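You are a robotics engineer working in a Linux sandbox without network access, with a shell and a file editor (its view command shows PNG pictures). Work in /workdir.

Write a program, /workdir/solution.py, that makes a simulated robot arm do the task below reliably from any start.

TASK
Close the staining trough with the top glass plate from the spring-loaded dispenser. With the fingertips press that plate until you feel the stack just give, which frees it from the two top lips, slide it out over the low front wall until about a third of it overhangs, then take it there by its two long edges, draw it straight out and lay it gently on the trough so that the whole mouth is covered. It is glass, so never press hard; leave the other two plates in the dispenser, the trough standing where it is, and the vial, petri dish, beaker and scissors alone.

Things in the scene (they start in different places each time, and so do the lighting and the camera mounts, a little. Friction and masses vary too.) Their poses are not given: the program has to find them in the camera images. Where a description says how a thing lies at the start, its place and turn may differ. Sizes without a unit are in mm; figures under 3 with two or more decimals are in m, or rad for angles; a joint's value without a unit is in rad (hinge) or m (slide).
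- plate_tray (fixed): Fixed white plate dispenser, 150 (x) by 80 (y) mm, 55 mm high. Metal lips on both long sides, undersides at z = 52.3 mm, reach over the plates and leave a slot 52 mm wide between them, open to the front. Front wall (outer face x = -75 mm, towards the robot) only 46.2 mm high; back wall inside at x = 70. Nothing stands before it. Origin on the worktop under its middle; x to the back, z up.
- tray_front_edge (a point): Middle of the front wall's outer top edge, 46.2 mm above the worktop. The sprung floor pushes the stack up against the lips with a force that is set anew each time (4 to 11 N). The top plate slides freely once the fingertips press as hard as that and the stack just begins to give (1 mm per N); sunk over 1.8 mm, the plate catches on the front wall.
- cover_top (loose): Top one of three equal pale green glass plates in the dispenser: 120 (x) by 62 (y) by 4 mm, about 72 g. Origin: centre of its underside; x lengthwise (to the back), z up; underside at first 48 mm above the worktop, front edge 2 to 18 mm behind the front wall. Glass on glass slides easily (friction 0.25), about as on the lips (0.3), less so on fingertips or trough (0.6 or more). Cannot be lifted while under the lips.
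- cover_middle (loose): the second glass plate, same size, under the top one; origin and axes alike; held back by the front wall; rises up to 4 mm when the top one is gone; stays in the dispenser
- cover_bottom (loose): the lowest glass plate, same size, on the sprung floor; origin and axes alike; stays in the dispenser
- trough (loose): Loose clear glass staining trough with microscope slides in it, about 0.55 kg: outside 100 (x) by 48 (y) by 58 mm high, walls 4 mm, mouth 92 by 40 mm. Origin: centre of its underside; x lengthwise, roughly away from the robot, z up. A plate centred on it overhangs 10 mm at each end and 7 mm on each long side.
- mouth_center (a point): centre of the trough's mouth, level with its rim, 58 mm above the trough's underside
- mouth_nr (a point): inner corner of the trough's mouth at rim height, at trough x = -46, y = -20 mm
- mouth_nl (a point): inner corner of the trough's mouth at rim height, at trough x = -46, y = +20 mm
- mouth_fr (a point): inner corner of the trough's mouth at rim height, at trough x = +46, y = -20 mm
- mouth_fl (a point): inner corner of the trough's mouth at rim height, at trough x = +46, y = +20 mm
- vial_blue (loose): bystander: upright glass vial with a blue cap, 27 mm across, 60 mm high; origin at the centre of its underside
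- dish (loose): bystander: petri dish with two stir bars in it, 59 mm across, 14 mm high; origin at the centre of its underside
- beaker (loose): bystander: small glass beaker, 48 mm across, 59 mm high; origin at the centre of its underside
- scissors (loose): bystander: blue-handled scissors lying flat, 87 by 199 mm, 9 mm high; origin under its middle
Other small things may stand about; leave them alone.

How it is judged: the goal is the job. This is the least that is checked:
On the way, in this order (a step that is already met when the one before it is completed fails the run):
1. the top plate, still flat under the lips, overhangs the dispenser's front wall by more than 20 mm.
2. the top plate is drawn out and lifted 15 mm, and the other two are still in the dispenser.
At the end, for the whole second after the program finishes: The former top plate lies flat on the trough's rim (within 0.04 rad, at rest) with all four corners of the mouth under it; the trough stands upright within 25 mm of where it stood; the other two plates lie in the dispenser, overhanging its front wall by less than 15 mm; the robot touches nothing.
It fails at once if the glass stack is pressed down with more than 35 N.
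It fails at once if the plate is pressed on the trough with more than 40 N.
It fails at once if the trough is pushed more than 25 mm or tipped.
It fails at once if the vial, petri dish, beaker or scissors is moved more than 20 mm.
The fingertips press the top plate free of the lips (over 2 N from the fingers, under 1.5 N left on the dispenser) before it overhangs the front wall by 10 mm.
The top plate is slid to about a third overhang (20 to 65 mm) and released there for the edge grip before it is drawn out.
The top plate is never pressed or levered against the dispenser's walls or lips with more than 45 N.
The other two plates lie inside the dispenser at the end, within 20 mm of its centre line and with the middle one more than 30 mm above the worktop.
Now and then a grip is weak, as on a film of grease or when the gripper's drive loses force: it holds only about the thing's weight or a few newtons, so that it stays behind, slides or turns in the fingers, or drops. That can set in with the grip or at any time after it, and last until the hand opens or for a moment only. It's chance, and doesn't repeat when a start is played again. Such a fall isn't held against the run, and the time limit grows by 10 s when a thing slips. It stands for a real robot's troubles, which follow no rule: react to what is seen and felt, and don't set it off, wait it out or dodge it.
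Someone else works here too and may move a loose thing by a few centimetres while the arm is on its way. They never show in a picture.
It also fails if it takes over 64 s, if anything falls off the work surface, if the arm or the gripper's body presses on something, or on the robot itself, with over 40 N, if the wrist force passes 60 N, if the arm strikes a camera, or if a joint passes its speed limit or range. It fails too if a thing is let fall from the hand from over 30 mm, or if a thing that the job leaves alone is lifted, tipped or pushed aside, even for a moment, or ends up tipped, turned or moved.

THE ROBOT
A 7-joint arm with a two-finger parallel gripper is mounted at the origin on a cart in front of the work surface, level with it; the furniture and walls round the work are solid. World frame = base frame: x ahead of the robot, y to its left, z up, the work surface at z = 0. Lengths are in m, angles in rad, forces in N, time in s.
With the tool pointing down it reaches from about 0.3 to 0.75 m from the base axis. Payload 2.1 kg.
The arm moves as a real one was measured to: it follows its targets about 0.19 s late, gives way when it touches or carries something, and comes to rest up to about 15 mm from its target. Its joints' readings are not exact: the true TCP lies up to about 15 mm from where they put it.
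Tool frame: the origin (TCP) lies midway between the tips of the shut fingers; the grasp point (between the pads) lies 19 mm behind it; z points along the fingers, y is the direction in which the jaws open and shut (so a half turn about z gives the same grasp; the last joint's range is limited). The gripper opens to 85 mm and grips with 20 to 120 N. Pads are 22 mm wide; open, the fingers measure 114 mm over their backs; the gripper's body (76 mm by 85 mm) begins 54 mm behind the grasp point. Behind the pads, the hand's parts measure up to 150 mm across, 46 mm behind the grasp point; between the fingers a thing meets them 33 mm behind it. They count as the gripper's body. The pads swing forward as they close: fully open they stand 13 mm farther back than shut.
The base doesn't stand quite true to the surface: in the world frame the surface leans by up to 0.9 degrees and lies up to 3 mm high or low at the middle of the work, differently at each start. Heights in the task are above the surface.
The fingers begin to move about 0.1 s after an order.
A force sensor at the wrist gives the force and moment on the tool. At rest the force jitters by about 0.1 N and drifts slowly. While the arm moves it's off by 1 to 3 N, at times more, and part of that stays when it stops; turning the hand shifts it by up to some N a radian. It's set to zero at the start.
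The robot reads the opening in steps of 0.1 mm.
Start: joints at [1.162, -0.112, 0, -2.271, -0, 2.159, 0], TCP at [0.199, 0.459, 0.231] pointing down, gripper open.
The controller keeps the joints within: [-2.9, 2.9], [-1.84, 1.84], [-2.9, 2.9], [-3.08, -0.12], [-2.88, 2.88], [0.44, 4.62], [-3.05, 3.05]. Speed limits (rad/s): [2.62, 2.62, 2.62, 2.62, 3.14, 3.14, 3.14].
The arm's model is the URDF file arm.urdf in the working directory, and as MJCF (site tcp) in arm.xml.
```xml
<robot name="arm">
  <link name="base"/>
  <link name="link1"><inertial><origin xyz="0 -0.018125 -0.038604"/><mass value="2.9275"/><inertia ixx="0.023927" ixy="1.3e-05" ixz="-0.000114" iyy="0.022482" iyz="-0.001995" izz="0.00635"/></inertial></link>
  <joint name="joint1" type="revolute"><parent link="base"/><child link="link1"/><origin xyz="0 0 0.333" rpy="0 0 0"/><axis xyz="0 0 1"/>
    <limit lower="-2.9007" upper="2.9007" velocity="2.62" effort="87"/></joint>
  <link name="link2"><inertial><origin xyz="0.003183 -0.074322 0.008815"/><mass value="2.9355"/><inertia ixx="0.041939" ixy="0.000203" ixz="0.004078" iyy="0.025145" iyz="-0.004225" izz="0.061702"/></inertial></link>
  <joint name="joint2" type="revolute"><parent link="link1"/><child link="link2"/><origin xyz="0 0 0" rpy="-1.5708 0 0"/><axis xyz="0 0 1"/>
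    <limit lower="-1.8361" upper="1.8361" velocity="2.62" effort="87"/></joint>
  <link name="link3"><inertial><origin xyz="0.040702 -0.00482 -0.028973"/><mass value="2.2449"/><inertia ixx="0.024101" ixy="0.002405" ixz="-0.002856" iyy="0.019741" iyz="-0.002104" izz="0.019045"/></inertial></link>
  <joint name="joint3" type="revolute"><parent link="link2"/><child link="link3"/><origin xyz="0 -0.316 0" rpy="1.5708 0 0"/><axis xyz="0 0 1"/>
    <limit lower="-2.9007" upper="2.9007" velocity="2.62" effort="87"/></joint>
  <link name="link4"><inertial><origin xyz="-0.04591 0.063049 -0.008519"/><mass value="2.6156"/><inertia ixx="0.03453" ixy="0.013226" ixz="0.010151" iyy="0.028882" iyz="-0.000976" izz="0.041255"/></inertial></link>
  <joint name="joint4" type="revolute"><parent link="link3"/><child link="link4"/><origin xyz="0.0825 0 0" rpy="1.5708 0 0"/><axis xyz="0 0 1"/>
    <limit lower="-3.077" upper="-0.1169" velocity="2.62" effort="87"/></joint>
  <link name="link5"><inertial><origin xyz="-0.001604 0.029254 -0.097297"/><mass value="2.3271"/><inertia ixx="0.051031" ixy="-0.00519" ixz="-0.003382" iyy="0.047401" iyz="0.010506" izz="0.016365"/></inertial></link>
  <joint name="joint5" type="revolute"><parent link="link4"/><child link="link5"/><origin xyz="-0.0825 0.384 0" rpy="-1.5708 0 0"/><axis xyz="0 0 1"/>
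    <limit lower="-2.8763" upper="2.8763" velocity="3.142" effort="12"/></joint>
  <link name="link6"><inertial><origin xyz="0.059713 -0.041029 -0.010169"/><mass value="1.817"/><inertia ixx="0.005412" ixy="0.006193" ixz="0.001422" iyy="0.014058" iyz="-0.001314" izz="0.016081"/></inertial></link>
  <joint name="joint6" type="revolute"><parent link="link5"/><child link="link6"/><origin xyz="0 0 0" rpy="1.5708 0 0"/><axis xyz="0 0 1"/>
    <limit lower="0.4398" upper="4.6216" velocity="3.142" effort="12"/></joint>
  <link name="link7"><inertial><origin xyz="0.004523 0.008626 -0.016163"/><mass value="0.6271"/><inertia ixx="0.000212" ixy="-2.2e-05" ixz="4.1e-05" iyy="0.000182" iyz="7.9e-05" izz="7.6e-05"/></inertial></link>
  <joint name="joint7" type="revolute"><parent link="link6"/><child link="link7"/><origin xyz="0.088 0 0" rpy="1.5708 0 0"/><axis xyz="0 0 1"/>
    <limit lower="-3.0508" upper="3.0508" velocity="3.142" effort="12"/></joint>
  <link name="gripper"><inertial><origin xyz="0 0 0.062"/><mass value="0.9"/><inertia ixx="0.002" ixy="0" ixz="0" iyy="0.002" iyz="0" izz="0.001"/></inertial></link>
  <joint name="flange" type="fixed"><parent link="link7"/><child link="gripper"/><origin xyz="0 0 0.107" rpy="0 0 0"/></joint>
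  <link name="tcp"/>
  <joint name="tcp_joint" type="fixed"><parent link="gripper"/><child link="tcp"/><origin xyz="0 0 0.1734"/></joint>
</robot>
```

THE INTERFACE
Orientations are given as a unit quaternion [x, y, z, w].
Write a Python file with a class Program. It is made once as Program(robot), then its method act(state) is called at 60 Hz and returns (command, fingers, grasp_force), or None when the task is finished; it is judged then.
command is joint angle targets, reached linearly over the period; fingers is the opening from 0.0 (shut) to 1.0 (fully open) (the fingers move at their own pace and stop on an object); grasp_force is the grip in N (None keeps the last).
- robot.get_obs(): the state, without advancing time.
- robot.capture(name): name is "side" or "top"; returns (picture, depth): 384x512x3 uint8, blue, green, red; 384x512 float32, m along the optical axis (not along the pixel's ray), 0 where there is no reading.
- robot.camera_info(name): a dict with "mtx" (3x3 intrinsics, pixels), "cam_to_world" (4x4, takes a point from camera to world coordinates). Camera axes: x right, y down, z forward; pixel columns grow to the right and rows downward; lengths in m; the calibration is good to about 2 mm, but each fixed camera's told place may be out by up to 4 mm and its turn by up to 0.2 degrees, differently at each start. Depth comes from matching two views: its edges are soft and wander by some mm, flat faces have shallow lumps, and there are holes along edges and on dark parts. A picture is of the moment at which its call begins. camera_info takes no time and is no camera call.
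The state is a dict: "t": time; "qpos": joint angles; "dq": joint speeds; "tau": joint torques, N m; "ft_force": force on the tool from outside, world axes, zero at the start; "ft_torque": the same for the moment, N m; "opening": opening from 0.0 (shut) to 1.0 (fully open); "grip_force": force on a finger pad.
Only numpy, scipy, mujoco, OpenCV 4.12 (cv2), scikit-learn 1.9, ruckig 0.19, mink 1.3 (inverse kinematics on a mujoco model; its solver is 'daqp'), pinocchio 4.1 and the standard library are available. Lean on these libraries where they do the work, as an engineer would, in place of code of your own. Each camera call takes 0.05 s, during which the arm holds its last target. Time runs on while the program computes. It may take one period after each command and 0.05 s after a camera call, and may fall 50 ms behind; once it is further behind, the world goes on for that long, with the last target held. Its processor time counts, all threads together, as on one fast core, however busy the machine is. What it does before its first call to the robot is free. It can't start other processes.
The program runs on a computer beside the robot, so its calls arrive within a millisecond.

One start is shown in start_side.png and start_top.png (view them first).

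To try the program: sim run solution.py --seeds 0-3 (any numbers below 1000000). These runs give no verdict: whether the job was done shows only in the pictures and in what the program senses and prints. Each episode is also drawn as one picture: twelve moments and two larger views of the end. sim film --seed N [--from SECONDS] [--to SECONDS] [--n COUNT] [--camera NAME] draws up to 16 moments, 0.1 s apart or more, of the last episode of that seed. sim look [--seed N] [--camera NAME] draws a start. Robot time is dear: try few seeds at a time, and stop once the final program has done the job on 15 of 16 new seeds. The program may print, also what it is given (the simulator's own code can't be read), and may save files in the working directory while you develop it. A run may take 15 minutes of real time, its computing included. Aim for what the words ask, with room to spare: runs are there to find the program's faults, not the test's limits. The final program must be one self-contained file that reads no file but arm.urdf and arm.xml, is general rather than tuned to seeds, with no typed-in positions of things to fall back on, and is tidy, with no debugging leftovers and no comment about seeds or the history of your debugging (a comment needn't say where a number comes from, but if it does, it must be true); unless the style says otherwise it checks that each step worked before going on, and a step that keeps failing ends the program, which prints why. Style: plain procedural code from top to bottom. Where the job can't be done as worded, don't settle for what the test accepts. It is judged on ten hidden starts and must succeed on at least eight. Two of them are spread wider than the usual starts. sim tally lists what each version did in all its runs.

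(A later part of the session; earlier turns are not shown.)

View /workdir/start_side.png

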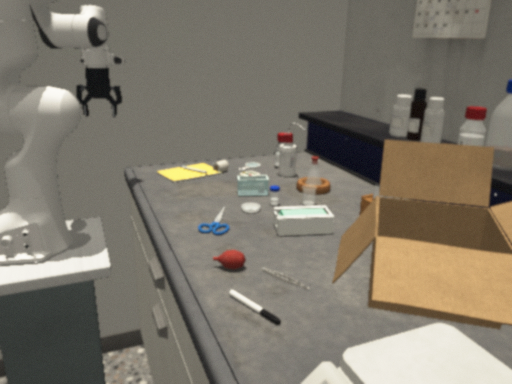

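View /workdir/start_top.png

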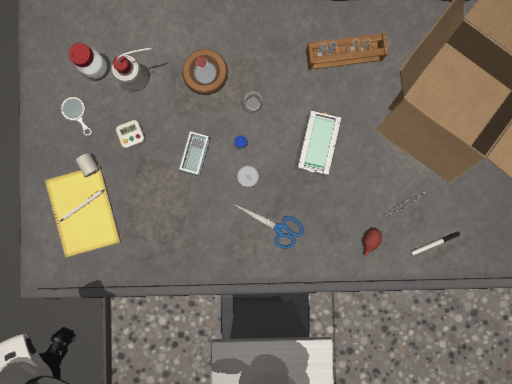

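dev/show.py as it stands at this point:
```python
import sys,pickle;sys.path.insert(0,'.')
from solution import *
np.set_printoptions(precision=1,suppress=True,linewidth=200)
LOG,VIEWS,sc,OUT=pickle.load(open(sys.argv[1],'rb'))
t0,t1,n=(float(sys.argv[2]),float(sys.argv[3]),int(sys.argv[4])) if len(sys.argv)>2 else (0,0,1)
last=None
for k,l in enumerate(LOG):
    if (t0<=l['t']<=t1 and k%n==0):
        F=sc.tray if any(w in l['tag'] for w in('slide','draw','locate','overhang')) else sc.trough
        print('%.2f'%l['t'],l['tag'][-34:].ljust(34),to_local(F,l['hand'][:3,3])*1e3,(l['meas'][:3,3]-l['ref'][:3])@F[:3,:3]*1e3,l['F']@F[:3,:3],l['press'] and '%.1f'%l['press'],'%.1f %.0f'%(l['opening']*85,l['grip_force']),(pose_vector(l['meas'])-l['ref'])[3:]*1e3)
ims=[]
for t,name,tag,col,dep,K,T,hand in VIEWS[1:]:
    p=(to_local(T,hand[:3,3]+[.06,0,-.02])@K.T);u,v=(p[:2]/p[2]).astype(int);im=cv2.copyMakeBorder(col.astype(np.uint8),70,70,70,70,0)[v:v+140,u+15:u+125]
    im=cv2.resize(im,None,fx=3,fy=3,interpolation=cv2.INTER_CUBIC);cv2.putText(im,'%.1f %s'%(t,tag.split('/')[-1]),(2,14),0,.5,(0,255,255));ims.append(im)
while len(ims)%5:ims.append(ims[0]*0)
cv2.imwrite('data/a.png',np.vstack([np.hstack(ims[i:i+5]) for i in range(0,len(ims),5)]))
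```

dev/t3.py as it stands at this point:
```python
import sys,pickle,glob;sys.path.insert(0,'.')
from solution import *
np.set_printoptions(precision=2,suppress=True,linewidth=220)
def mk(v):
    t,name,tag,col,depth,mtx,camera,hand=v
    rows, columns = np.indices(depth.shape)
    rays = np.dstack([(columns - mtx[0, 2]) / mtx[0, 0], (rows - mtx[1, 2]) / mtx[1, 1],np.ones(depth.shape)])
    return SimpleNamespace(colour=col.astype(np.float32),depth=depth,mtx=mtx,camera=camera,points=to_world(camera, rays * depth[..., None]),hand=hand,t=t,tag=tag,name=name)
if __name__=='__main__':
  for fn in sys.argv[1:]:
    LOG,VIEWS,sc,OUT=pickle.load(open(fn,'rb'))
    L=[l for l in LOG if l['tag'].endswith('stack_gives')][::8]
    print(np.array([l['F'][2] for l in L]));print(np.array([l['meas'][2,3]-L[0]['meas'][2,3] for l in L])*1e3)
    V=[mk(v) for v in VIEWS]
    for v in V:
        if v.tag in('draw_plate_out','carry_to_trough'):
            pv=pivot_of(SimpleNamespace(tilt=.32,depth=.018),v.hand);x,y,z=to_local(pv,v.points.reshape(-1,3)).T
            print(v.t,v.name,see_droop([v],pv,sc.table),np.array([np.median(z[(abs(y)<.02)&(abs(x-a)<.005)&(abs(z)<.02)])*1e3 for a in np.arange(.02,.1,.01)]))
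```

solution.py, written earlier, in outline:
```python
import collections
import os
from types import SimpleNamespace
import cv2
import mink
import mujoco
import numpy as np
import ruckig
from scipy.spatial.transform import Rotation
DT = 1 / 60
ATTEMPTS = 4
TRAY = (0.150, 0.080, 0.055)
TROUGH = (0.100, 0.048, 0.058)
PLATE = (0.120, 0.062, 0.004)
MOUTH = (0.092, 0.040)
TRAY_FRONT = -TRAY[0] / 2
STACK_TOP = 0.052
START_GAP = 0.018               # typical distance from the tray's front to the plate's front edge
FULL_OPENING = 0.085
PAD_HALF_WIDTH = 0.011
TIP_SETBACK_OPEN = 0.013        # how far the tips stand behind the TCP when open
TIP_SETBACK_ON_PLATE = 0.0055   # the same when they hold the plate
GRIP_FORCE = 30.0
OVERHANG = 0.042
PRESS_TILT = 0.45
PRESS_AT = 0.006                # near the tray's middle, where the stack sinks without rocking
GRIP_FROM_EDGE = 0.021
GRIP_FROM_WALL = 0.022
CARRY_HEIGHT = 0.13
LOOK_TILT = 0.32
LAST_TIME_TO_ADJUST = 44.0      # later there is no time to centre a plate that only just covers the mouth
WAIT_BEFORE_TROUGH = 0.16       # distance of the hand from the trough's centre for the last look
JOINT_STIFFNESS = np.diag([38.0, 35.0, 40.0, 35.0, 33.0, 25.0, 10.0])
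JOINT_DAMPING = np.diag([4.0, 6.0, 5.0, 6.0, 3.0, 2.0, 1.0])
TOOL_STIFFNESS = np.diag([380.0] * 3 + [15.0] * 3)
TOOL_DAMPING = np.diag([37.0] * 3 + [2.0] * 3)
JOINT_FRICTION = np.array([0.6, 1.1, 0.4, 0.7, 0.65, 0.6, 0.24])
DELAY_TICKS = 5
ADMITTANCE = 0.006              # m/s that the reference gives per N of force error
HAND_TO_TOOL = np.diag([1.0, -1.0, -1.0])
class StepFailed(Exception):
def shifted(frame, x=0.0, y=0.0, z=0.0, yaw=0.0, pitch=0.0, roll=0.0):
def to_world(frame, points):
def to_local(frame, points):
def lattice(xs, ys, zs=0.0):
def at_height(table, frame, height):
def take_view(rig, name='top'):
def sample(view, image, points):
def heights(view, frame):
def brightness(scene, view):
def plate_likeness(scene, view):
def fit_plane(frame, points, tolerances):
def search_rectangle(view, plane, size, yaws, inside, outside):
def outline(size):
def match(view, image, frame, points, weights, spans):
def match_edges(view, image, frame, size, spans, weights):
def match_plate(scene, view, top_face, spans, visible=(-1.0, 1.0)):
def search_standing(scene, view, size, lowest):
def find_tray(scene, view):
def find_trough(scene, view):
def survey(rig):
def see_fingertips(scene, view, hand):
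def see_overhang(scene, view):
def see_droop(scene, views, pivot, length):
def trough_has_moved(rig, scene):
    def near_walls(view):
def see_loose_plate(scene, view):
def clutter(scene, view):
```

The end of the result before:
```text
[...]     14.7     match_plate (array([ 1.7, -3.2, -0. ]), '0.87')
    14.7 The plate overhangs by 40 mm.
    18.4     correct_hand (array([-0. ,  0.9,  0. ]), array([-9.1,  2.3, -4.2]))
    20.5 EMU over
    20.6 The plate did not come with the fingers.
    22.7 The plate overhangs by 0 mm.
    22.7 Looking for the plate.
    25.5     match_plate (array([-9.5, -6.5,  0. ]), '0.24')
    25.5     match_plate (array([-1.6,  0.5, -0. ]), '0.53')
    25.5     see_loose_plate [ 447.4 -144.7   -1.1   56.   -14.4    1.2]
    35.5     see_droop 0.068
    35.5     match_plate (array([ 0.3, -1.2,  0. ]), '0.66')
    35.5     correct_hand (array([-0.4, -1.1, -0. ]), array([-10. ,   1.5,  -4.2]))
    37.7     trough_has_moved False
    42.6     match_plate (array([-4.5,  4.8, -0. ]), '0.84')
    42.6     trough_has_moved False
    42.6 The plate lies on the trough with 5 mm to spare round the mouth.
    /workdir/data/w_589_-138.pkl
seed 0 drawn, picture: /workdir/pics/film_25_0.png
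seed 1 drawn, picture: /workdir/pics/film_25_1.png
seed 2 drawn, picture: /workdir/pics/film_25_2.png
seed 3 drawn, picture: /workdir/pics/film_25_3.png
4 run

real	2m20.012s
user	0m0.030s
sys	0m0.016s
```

```bash
cd /workdir; python dev/show.py data/w_673_81.pkl 23.5 42 15 | cut -c1-150; sim film --seed 0 --from 23 --to 42 --n 16 --camera side; sim film --seed 2 --from 23 --to 44 --n 16 --camera side
```

View /workdir/data/a.png

View /workdir/pics/film_25_2.png

```text
23.52 n_trough/wait_before_trough/settle [-154.    72.4  113. ] [-2.1  1.2  0.1] [ 0.1  0.6 -0.8] None 60.5 33 [ 8.4  0.1 -2.4]
24.18 _before_trough/put_plate_down/move [-152.6   72.6  111.4] [-1.   2.  -1.5] [ 0.1  0.2 -0.8] None 60.5 33 [ 9.2  3.8 -1.3]
24.43 _before_trough/put_plate_down/move [-144.5   63.9  111.5] [-12.5  21.4  -1.3] [-1.6  1.8 -0.7] None 60.5 33 [26.7 -5.2  3. ]
24.68 _before_trough/put_plate_down/move [-102.7    6.   115. ] [-17.4  29.9   2.3] [-0.8  1.7 -0.6] None 60.5 33 [ 34.1 -13.4   4.3]
24.93 _before_trough/put_plate_down/move [-55.8 -65.3 115.2] [-19.1  27.7   2.8] [ 0.1  1.1 -1.3] None 60.4 33 [ 31.1 -14.3   1.5]
25.18 _before_trough/put_plate_down/move [  -8.4 -134.6  116.2] [-11.3  14.9   4. ] [ 0.1 -2.1 -0.6] None 60.4 33 [ 17.4 -15.7  -0.4]
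25.43 _before_trough/put_plate_down/move [  13.2 -165.3  116.4] [ 2.5 -4.8  4.2] [ 0.5 -0.7 -0.9] None 60.4 33 [ -0.5 -16.4  -2.5]
25.68 _trough/put_plate_down/settle/wait [  12.4 -164.6  114. ] [ 1.8 -4.2  1.8] [-0.2 -0.  -0.9] None 60.4 33 [-0.7 -9.9 -2.4]
25.93 efore_trough/put_plate_down/settle [  12.3 -164.5  113.8] [ 1.6 -4.1  1.6] [ 0.  -0.  -0.7] None 60.4 33 [-0.7 -9.4 -2.4]
26.18 efore_trough/put_plate_down/settle [  12.  -164.3  113.5] [ 1.3 -3.8  1.3] [ 0.  -0.1 -0.9] None 60.4 33 [-0.7 -8.3 -2.3]
26.43 _plate_down/lower_until_touch/move [  11.6 -163.9  113. ] [ 0.9 -3.4  1.4] [ 0.  -0.3  0. ] None 60.4 33 [-0.7 -6.5 -2.3]
26.68 _plate_down/lower_until_touch/move [   8.8 -161.7  109.2] [-1.9 -1.2  4.6] [0.  0.6 0.4] None 60.4 33 [-0.7  1.4 -2.2]
26.93 _plate_down/lower_until_touch/move [   6.8 -160.1   98.3] [-3.9  0.3  2.4] [-0.2  0.4 -0.3] None 60.4 33 [-0.8  9.8 -2.2]
27.18 _before_trough/put_plate_down/move [   8.9 -161.3   97.6] [ 0.5 -2.6  2.4] [-0.3  0.3  8.4] 6.0 60.4 34 [-0.3  0.2 -2.1]
27.43 _before_trough/put_plate_down/move [   5.4 -158.3   97.7] [ 4.3 -5.7  0.1] [-0.2 -0.8  6.1] 6.0 60.4 34 [-0.2 -5.2 -2.3]
27.68 _before_trough/put_plate_down/move [  -0.7 -152.7   97.4] [ 5.7 -6.3 -0. ] [ 0.7 -0.8  5.6] 6.0 60.4 34 [ 0.3 -9.8 -2.5]
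27.93 _before_trough/put_plate_down/move [  -8.6 -145.5   97.3] [ 5.3 -5.2  0.4] [ 1.1 -1.4  5.5] 6.0 60.4 34 [ 1.  -8.1 -2.6]
28.18 _before_trough/put_plate_down/move [ -17.2 -138.4   97.2] [ 4.3 -4.3  0.6] [ 1.4 -0.5  5.5] 6.0 60.4 34 [ 0.9 -5.9 -2.7]
28.43 _before_trough/put_plate_down/move [ -25.5 -131.6   97.1] [ 3.5 -3.7  0.7] [ 0.7 -0.9  6.4] 6.0 60.4 34 [ 0.8 -4.3 -2.8]
28.68 _before_trough/put_plate_down/move [ -33.6 -124.8   97. ] [ 3.  -3.2  1. ] [ 1.3 -0.9  6. ] 6.0 60.4 34 [ 0.1 -2.8 -2.3]
28.93 _before_trough/put_plate_down/move [ -41.9 -117.7   96.2] [ 2.2 -2.2  0.4] [ 0.6 -0.8  5.6] 6.0 60.4 34 [-1.5  0.  -1.1]
29.18 _before_trough/put_plate_down/move [ -50.5 -110.6   94.4] [ 1.2 -1.3 -0.7] [ 0.6 -1.6  5. ] 6.0 60.4 34 [-2.8  3.4 -0.4]
29.43 _before_trough/put_plate_down/move [ -58.8 -103.8   91.7] [ 0.3 -0.6 -1.6] [-0.4 -1.1  4.9] 6.0 60.4 34 [-3.7  5.9  0. ]
29.68 _before_trough/put_plate_down/move [-64.8 -98.9  89. ] [-2.9  2.1 -1.5] [-1.  -0.4  4.5] 6.0 60.4 33 [-4.2  8.1  0.2]
29.93 _before_trough/put_plate_down/move [-63.9 -99.2  89.4] [-2.   1.7  2. ] [ 0.1 -0.3  2.5] None 60.4 33 [-3.5  3.6  0.7]
30.18 _before_trough/put_plate_down/move [-64.  -99.3  89.2] [-2.1  1.7  8.7] [-1.5  0.3  6.6] None 60.4 33 [-2.2  3.6  0.6]
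30.43 _before_trough/put_plate_down/move [ -62.4 -100.3   87.9] [-0.5  0.8 13.9] [-1.4  0.7  9. ] None 60.4 33 [-1.6 -3.   1.3]
30.68 _before_trough/put_plate_down/move [ -61.6 -100.8   86.7] [ 0.5 -0.   7.7] [-1.6  0.6  7.5] None 60.4 33 [-0.8 -4.8  0.8]
30.93 _before_trough/put_plate_down/move [ -60.6 -101.3   87.7] [ 1.8 -1.1 -1.2] [ 0.3 -0.5  1.8] None 60.4 33 [ 0.6 -5.5  0.1]
31.18 gh/put_plate_down/set_fingers/wait [ -60.3 -101.1   87.9] [ 2.1 -1.  -2.1] [-0.1 -0.3  1.6] None 60.4 33 [ 1.1 -5.7  0.1]
31.43 gh/put_plate_down/set_fingers/wait [ -60.9 -100.4   87.6] [ 1.5 -0.2 -2.4] [ 0.  -0.   0.9] None 84.6 0 [ 1.4 -2.2  0.3]
31.68 go_out_of_view/move                [ -61.  -100.3   88.4] [ 1.4 -0.2 -1.9] [0.1 0.1 0.9] None 84.9 0 [ 1.4 -2.   0.3]
31.93 go_out_of_view/move                [-61.5 -99.7  96.6] [  0.1   0.4 -12. ] [-0.3  0.1 -0.5] None 84.9 0 [ 0.9 -0.5  0.4]
32.18 go_out_of_view/move                [-61.3 -99.2 122.9] [-0.5  0.9 -2.2] [-0.1  0.5  2.5] None 84.9 0 [0.9 0.9 1.2]
32.43 go_out_of_view/move                [-61.7 -98.4 126.5] [ 4.  -6.1 -3.5] [-0.  -0.3  0.3] None 84.9 0 [-18.4  -5.5   2.1]
32.68 go_out_of_view/move                [-77.5 -66.9 138. ] [ 13.3 -30.1  -3.6] [ 0.5 -1.9  0.9] None 84.9 0 [-71.1 -16.1  -5. ]
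32.93 go_out_of_view/move                [-100.6   23.4  148. ] [  9.  -42.5  -4.8] [ 0.8 -2.4 -0.2] None 84.9 0 [-73.1  -9.5  -7.5]
33.18 go_out_of_view/move                [-119.4  144.2  158.1] [  6.2 -39.9  -5.8] [3.  1.  0.7] None 84.9 0 [-65.3  -2.4  -1.7]
33.43 go_out_of_view/move                [-139.3  261.4  168.8] [  2.5 -39.9  -6.2] [-1.   0.9  1.7] None 84.9 0 [-68.5   1.    5. ]
33.68 go_out_of_view/move                [-158.4  374.5  180.2] [ -0.8 -43.4  -5.9] [1.7 0.1 2.1] None 84.9 0 [-72.1   3.1   5.9]
33.93 go_out_of_view/move                [-171.8  488.9  191.8] [  0.9 -44.8  -5.5] [ 1.5 -0.4  2.1] None 84.9 0 [-75.3   5.2   6.8]
34.18 go_out_of_view/move                [-186.8  595.2  203.7] [  6.4 -28.6  -4.8] [-0.6  1.4  0.4] None 84.9 0 [-77.7  -0.4   8.2]
34.43 go_out_of_view/move                [-213.5  657.6  216.4] [ 1.4 -6.3 -3.7] [-2.2  2.8  0.7] None 84.9 0 [-21.9  -7.    7.7]
35.09 pick_plate_up/move                 [-218.6  666.5  221.7] [-2.4  1.3 -0.1] [-0.4  1.5  0.7] None 84.9 0 [4.9 1.3 0.4]
35.34 pick_plate_up/move                 [-215.   655.   221.2] [-3.8 20.1  3.1] [-1.3  3.2  2.3] None 84.9 0 [44.9  1.7  0.4]
35.59 pick_plate_up/move                 [-201.8  588.9  214.4] [-4.  36.6  6.8] [0.5 0.9 1.4] None 84.9 0 [77.8 -2.8  0.8]
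35.84 pick_plate_up/move                 [-183.8  475.7  198.5] [-5.4 39.5  5.7] [ 2.3  3.1 -0.6] None 84.9 0 [79.2  2.5  1.9]
36.09 pick_plate_up/move                 [-167.6  359.6  181.5] [-9.7 41.   3.8] [0.4 2.2 1.9] None 84.9 0 [79.   8.4  2. ]
36.34 pick_plate_up/move                 [-148.8  244.6  166.3] [-12.1  43.8   3.5] [-0.7 -0.7  0.4] None 84.9 0 [83.4 10.8  1.2]
36.59 pick_plate_up/move                 [-124.7  129.3  152. ] [-9.6 47.3  4.3] [1.3 0.5 0.4] None 84.9 0 [90.7 12.5 -2.6]
36.84 pick_plate_up/move                 [-102.3   14.8  139.3] [-5.6 34.6  4.3] [-0.3 -1.1  0.2] None 84.9 0 [75.9  7.7 -4.8]
37.09 pick_plate_up/move                 [-88.7 -60.9 131.3] [-1.3  9.8  2.8] [ 0.3 -2.7  0.9] None 84.9 0 [31.7 -8.3 -6.8]
37.34 pick_plate_up/move                 [-85.6 -82.4 128.3] [ 0.5 -5.1  0.7] [ 0.3 -0.7  0.7] None 84.9 0 [  2.5 -12.1  -5.3]
37.59 pick_plate_up/move                 [-87.  -80.2 121. ] [-0.9 -2.8 12.9] [ 0.  -0.3  1.4] None 84.9 0 [-1.4 -0.4 -0.7]
37.84 pick_plate_up/move                 [-88.4 -78.9  76.5] [-2.1 -1.  17.1] [-0.7  0.4  1.2] None 84.9 0 [-1.8  3.7 -0.3]
38.09 pick_plate_up/move                 [-88.4 -78.   27.2] [-2.1  0.3 11.7] [0.2 0.2 1.1] None 84.9 0 [-2.2  3.1  0. ]
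38.34 pick_plate_up/settle/wait          [-88.2 -77.7   6.5] [-1.9  0.7 -0.8] [0.2 0.3 0.1] None 84.9 0 [-2.5  3.2  0.3]
38.59 ck_plate_up/lower_until_touch/move [-86.3 -78.7   7.5] [ 0.  -0.3  0.2] [0. 0. 0.] None 84.9 0 [-2.4 -0.1  0.4]
38.84 ck_plate_up/lower_until_touch/move [-86.3 -78.5   6.6] [ 0.  -0.2  1. ] [ 0.   0.2 -0.1] None 84.9 0 [-2.1  0.3  0.4]
39.09 ck_plate_up/lower_until_touch/move [-86.5 -78.3   2.2] [-0.2  0.1  1.5] [-0.   0.5 -0.3] None 84.9 0 [-1.9  0.8  0.4]
39.34 pick_plate_up/wait                 [-85.7 -78.4   0.6] [ 0.7 -0.1  1.2] [-1.6  0.5  2.5] 2.5 85.1 1 [-0.  -0.6  0.7]
39.59 pick_plate_up/close_on_plate       [-85.7 -78.4   0.3] [ 0.6 -0.  -1.1] [-1.3  0.3  4. ] 2.5 85.1 2 [-0.  -0.2  0.8]
39.84 pick_plate_up/close_on_plate       [-83.9 -78.3   2. ] [ 2.5  0.1 -4. ] [-1.2  1.5  5.4] 2.5 80.3 2 [ 2.3 -3.8  0.6]
40.09 pick_plate_up/close_on_plate       [-82.9 -78.4   3.5] [ 3.5 -0.1 -4. ] [0.  0.9 1.9] 2.5 74.6 1 [ 3.2 -6.4  0.4]
40.34 pick_plate_up/close_on_plate       [-82.7 -78.5   3.9] [ 3.7 -0.2 -1.3] [0.  0.4 0.4] 2.5 68.8 0 [ 3.2 -7.2  0.4]
40.59 pick_plate_up/close_on_plate       [-84.7 -78.6   3. ] [ 1.6 -0.2  1.4] [ 0.2  0.1 -0.2] 2.5 63.1 0 [ 0.8 -4.5  0.5]
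40.84 up/close_on_plate/set_fingers/wait [-87.3 -77.7   1.5] [-1.   0.7  3.9] [-0.2  0.2 -0.3] 2.5 54.5 0 [-0.8 -0.   0.8]
41.09 up/close_on_plate/set_fingers/wait [-87.1 -80.8   4. ] [-0.7 -2.3  3.6] [-1.4 -1.1  5. ] 2.5 17.4 2 [-4.7 -5.2  0.1]
41.34 up/close_on_plate/set_fingers/wait [-87.2 -80.8   3.8] [-0.8 -2.3  4. ] [-0.5 -0.4  2.1] 2.5 0.0 1 [-4.8 -4.8  0.1]
41.59 go_out_of_view/move                [-85.6 -79.6   6.7] [ 0.9 -1.  -3.4] [-0.2 -0.3 -0.2] None 0.0 0 [-1.  -4.1  0.2]
41.84 go_out_of_view/move                [-82.4 -79.2  34.6] [  4.3  -0.1 -22. ] [-1.5 -0.2 -1.8] None 0.0 0 [ 4.6 -5.3  0.7]
picture: /workdir/pics/part_1_0.png
picture: /workdir/pics/part_2_2.png
```

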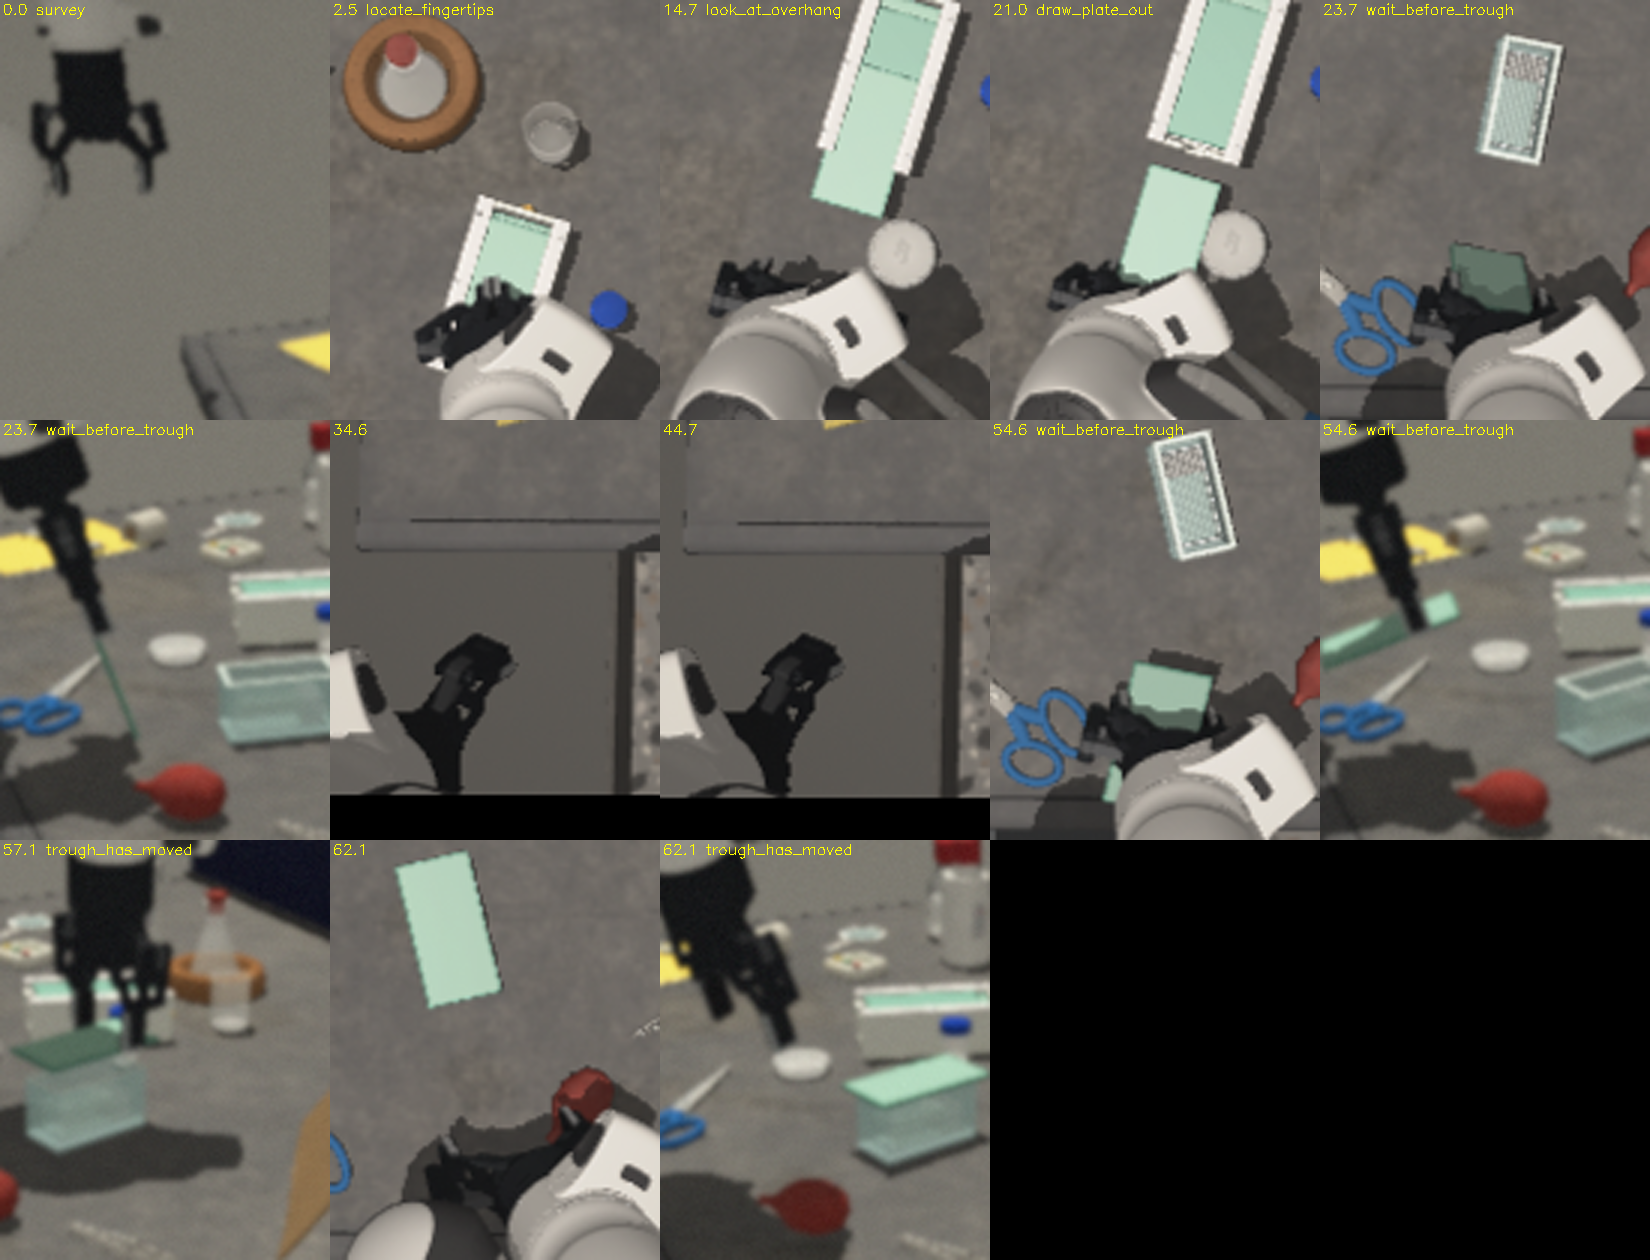

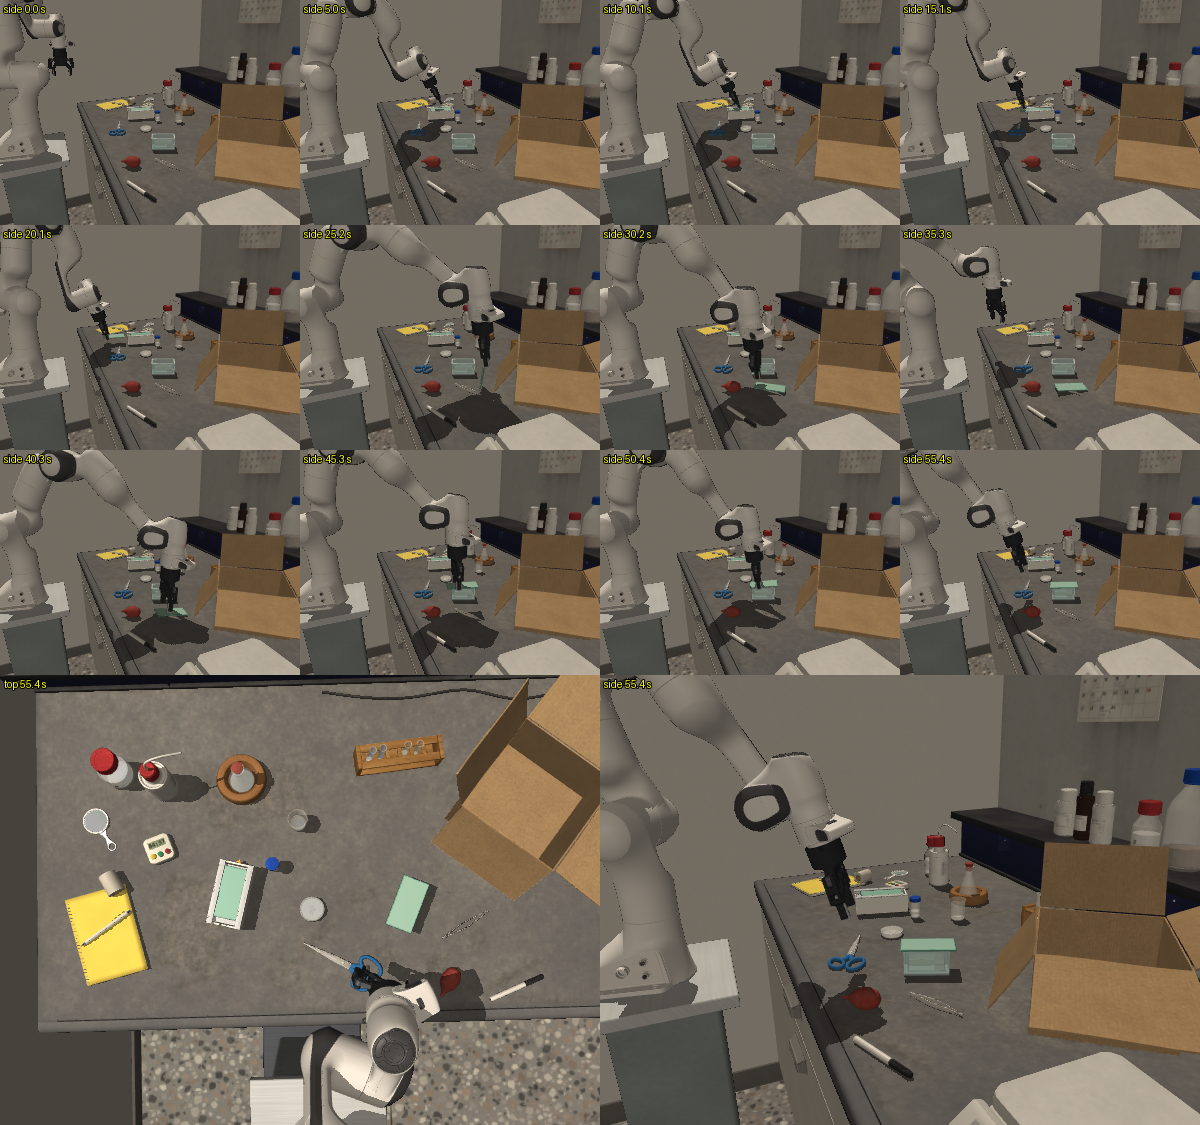

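```bash
cd /workdir; cat > dev/t4.py <<'E'
import sys,pickle,glob;sys.path.insert(0,'.');sys.path.insert(0,'dev')
from solution import *
from t3 import mk
np.set_printoptions(precision=2,suppress=True,linewidth=220)
def centroid(sc,v,T):
    p=to_local(T,v.points.reshape(-1,3));k=(abs(p-(0,0,.026))<(.09,.065,.012)).all(1);return p[k]
for fn in sorted(glob.glob('data/w_*.pkl')):
    LOG,VIEWS,sc,OUT=pickle.load(open(fn,'rb'));V=[mk(v) for v in VIEWS if v[1]=='side'];print(fn)
    ref=[v for v in V if v.tag.endswith('before_trough') or v.tag=='carry_to_trough'][-1]
    for v in V:
        if v is ref:continue
        o=[]
        for zc,zh,th in((.028,.014,.012),(.024,.010,.012),(.024,.01,.018)):
            near=lambda w:(abs(to_local(sc.trough,w.points)-(0,0,zc))<(.07,.045,zh)).all(2)
            c=abs(v.depth-ref.depth)[near(v)|near(ref)];c=c[np.isfinite(c)];o.append((len(c),round(float(np.mean(c>th)),2)))
        # wall lattice seen from the camera
        xs=np.linspace(-.075,.075,31);zs=np.linspace(.016,.034,6);g=to_world(sc.trough,lattice(xs,-.024,zs))[None]
        a,b=(sample(w,w.depth,g)[0].reshape(31,6) for w in(ref,v));d=np.nanmedian(b-a,axis=1)*1e3
        print('  ',v.t,v.tag[-20:],o,np.round(d).astype(int))
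E
python dev/t4.py 2>&1 | grep -v -i -E 'warn|d=np'
```

```text
  print('  ',v.t,v.tag[-20:],o,np.round(d).astype(int))
data/w_587_190.pkl
   0.0 survey [(459, 0.01), (325, 0.01), (325, 0.0)] [-1 -1 -1  1  1  0 -1  1  0 -2  0  0  0  1  2  0  2  0  1 -1  0  0  0  1 -4 -3 -2 -2 -3 -4 -3]
   23.2333 h/wait_before_trough [(443, 0.02), (317, 0.01), (317, 0.0)] [ 1  1  0  1 -1  1 -2 -1  0 -1  0  0  0  1  0  0  0 -1 -1 -2  0  1  0  1 -6 -3 -1 -4 -4 -5 -4]
   48.7583 ugh/trough_has_moved [(453, 0.02), (323, 0.02), (323, 0.01)] [ 0  0  0  1  0  0 -1  0  2  0  1  0  0  1  1  1  1 -1 -1 -2 -1  0  0 -1 -5 -3  1  1  0  1  0]
   53.6583 red/trough_has_moved [(450, 0.04), (321, 0.02), (321, 0.01)] [ 0 -2 -1  2  5  3 -1 -2  1  0  1  0  0  1  1  0  0 -1  0 -1  0  1 -1 -1 -5 -2  0  0 -1 -1 -2]
data/w_589_-138.pkl
   0.0 survey [(242, 0.01), (176, 0.01), (176, 0.01)] [ 5  3  4  3  6 -2 -4 -2 -2  1 -1 -2  2  0  0  2  2  2  2  2  0 -1  0 -2  7 11  7  2 -1  3  0]
   37.7417 ugh/trough_has_moved [(250, 0.08), (182, 0.08), (182, 0.04)] [                   4                    2                    3                    4                   10                   -1                    0                   -1                   -1                    0
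                    0                   -3                    0                   -1                    1                    1                    2                    0                    2                    1
                    1                   -1                    1                    0                   10 -9223372036854775808                    7                    4                    1                    5
                    5]
   42.625 red/trough_has_moved [(254, 0.01), (185, 0.01), (185, 0.0)] [ 3  4  5  4  7 -1 -1  0  0  3  2  0  1  2 -1  1  1  0  1  0  0  0 -1  0  0 -3 -3  2 -3  3  1]
data/w_612_-130.pkl
   0.0 survey [(228, 0.06), (166, 0.07), (166, 0.01)] [  5   4   5   1 -14  -9  -4  -3  -1  -2  -1   0  -2  -1  -1   0  -2   1  -3  -2  -4   0  -1  -5  -4  -6  -6  -5  -5  -4  -3]
   25.4417 ugh/trough_has_moved [(230, 0.02), (166, 0.02), (166, 0.01)] [                   0                   -2                   -5                   -4 -9223372036854775808                  -11                   -4                   -5                   -4                   -2
                   -1                   -1                   -2                    0                    0                   -2                   -3                    0                   -2                   -3
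                   -1                    0                   -3                   -3                    1                    1                    3                    4                    6                    5
                    6]
   30.225 red/trough_has_moved [(234, 0.03), (167, 0.04), (167, 0.01)] [ 2  1  0  2  7 -5 -2 -3 -2  0  1  0 -1  2  0 -2 -1  0 -2 -3 -2  1 -3 -2  0 -1 -2  1  1  3  1]
data/w_625_-64.pkl
   0.0 survey [(239, 0.04), (178, 0.03), (178, 0.03)] [ -6 -10  -6  -5  -5  -6  -6  -1  -1   0  -1   1   3   1  -1  -1  -3  -3  -3  -1  -2  -1   0  -2  -3  -2  -2 -17  -6  -3   0]
   23.8833 h/wait_before_trough [(241, 0.07), (181, 0.07), (181, 0.05)] [ -6  -7  -4  -3  -1  -3  -3   0   1   0   0   3   3   1  -1  -1  -4  -4  -3  -1   0   1   1  -2  -3  -4  -9 -10 -11  -2  -3]
   37.825 ugh/trough_has_moved [(237, 0.05), (176, 0.03), (176, 0.03)] [ -8 -11  -8 -10  -8  -7  -2  -1   0  -1  -1   2   2  -1   2  -2  -4   0  -1  -1   1   2   0  -1  -1  -1   0  -1  -1  -1   3]
   42.9083 red/trough_has_moved [(242, 0.05), (178, 0.03), (178, 0.02)] [-5 -7 -3 -5 -2 -8 -5 -2  3  1  0  3  2  0  1 -2 -3 -1 -2 -1 -2 -1  0  0 -1  1  6  4  1  0  0]
data/w_625_259.pkl
   0.0 survey [(421, 0.01), (315, 0.01), (315, 0.0)] [ 0 -2 -1 -1  1  2  0 -1 -1  1  0  0 -3 -1 -1 -1 -1 -1  0  1  0  2  1  2  1  2  7 -1 -2 -1 -2]
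   25.3917 ugh/trough_has_moved [(420, 0.01), (310, 0.02), (310, 0.0)] [ 1  2  3  2  4  5  1  0  1  1  0  0  1 -1 -1  0  1  1  1  2  1  2  1  2  2  3  7 -1 -2 -1  0]
   30.325 red/trough_has_moved [(423, 0.0), (308, 0.0), (308, 0.0)] [-2 -1 -2 -3  1  5  2  0  1  1  0  0 -1 -1 -1  1  1  0  0  1  2  1  2  2  1  1  3  0 -2 -2 -3]
data/w_673_81.pkl
   0.0 survey [(630, 0.48), (375, 0.52), (375, 0.36)] [                  -3                    5                   13                   18                   20                   19                   17                   16                   13                    9
                    8                    5                    5                    1                   -1                   -2                   -4                   -9                  -10                   -9
                   19 -9223372036854775808                   72                   65                   40                    7                    0                   -3                   -3                   -2
                   -2]
   23.7083 h/wait_before_trough [(632, 0.47), (369, 0.49), (369, 0.35)] [ -3   6  14  19  20  18  17  16  12  10   7   5   3   1   0  -2  -5  -8 -10 -10  10  54  66  61  35   5   0  -3  -3  -3  -3]
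   57.0583 ugh/trough_has_moved [(530, 0.03), (303, 0.01), (303, 0.0)] [ 0  1  0  1  1  0  1  1 -2 -1 -1 -2  1 -1  1  1  2  1  2  0  2  2  1  6  6  4 -1 -2 -1  0 -1]
   62.0917 red/trough_has_moved [(533, 0.23), (310, 0.03), (310, 0.02)] [-3 -3 -2 -2 -1 -1  0  1 -1  0  0  0 -1  0 -1  1  0  1  1 -1  0  2  0  1  0 -1 -4 -5 -6 -6 -6]
```

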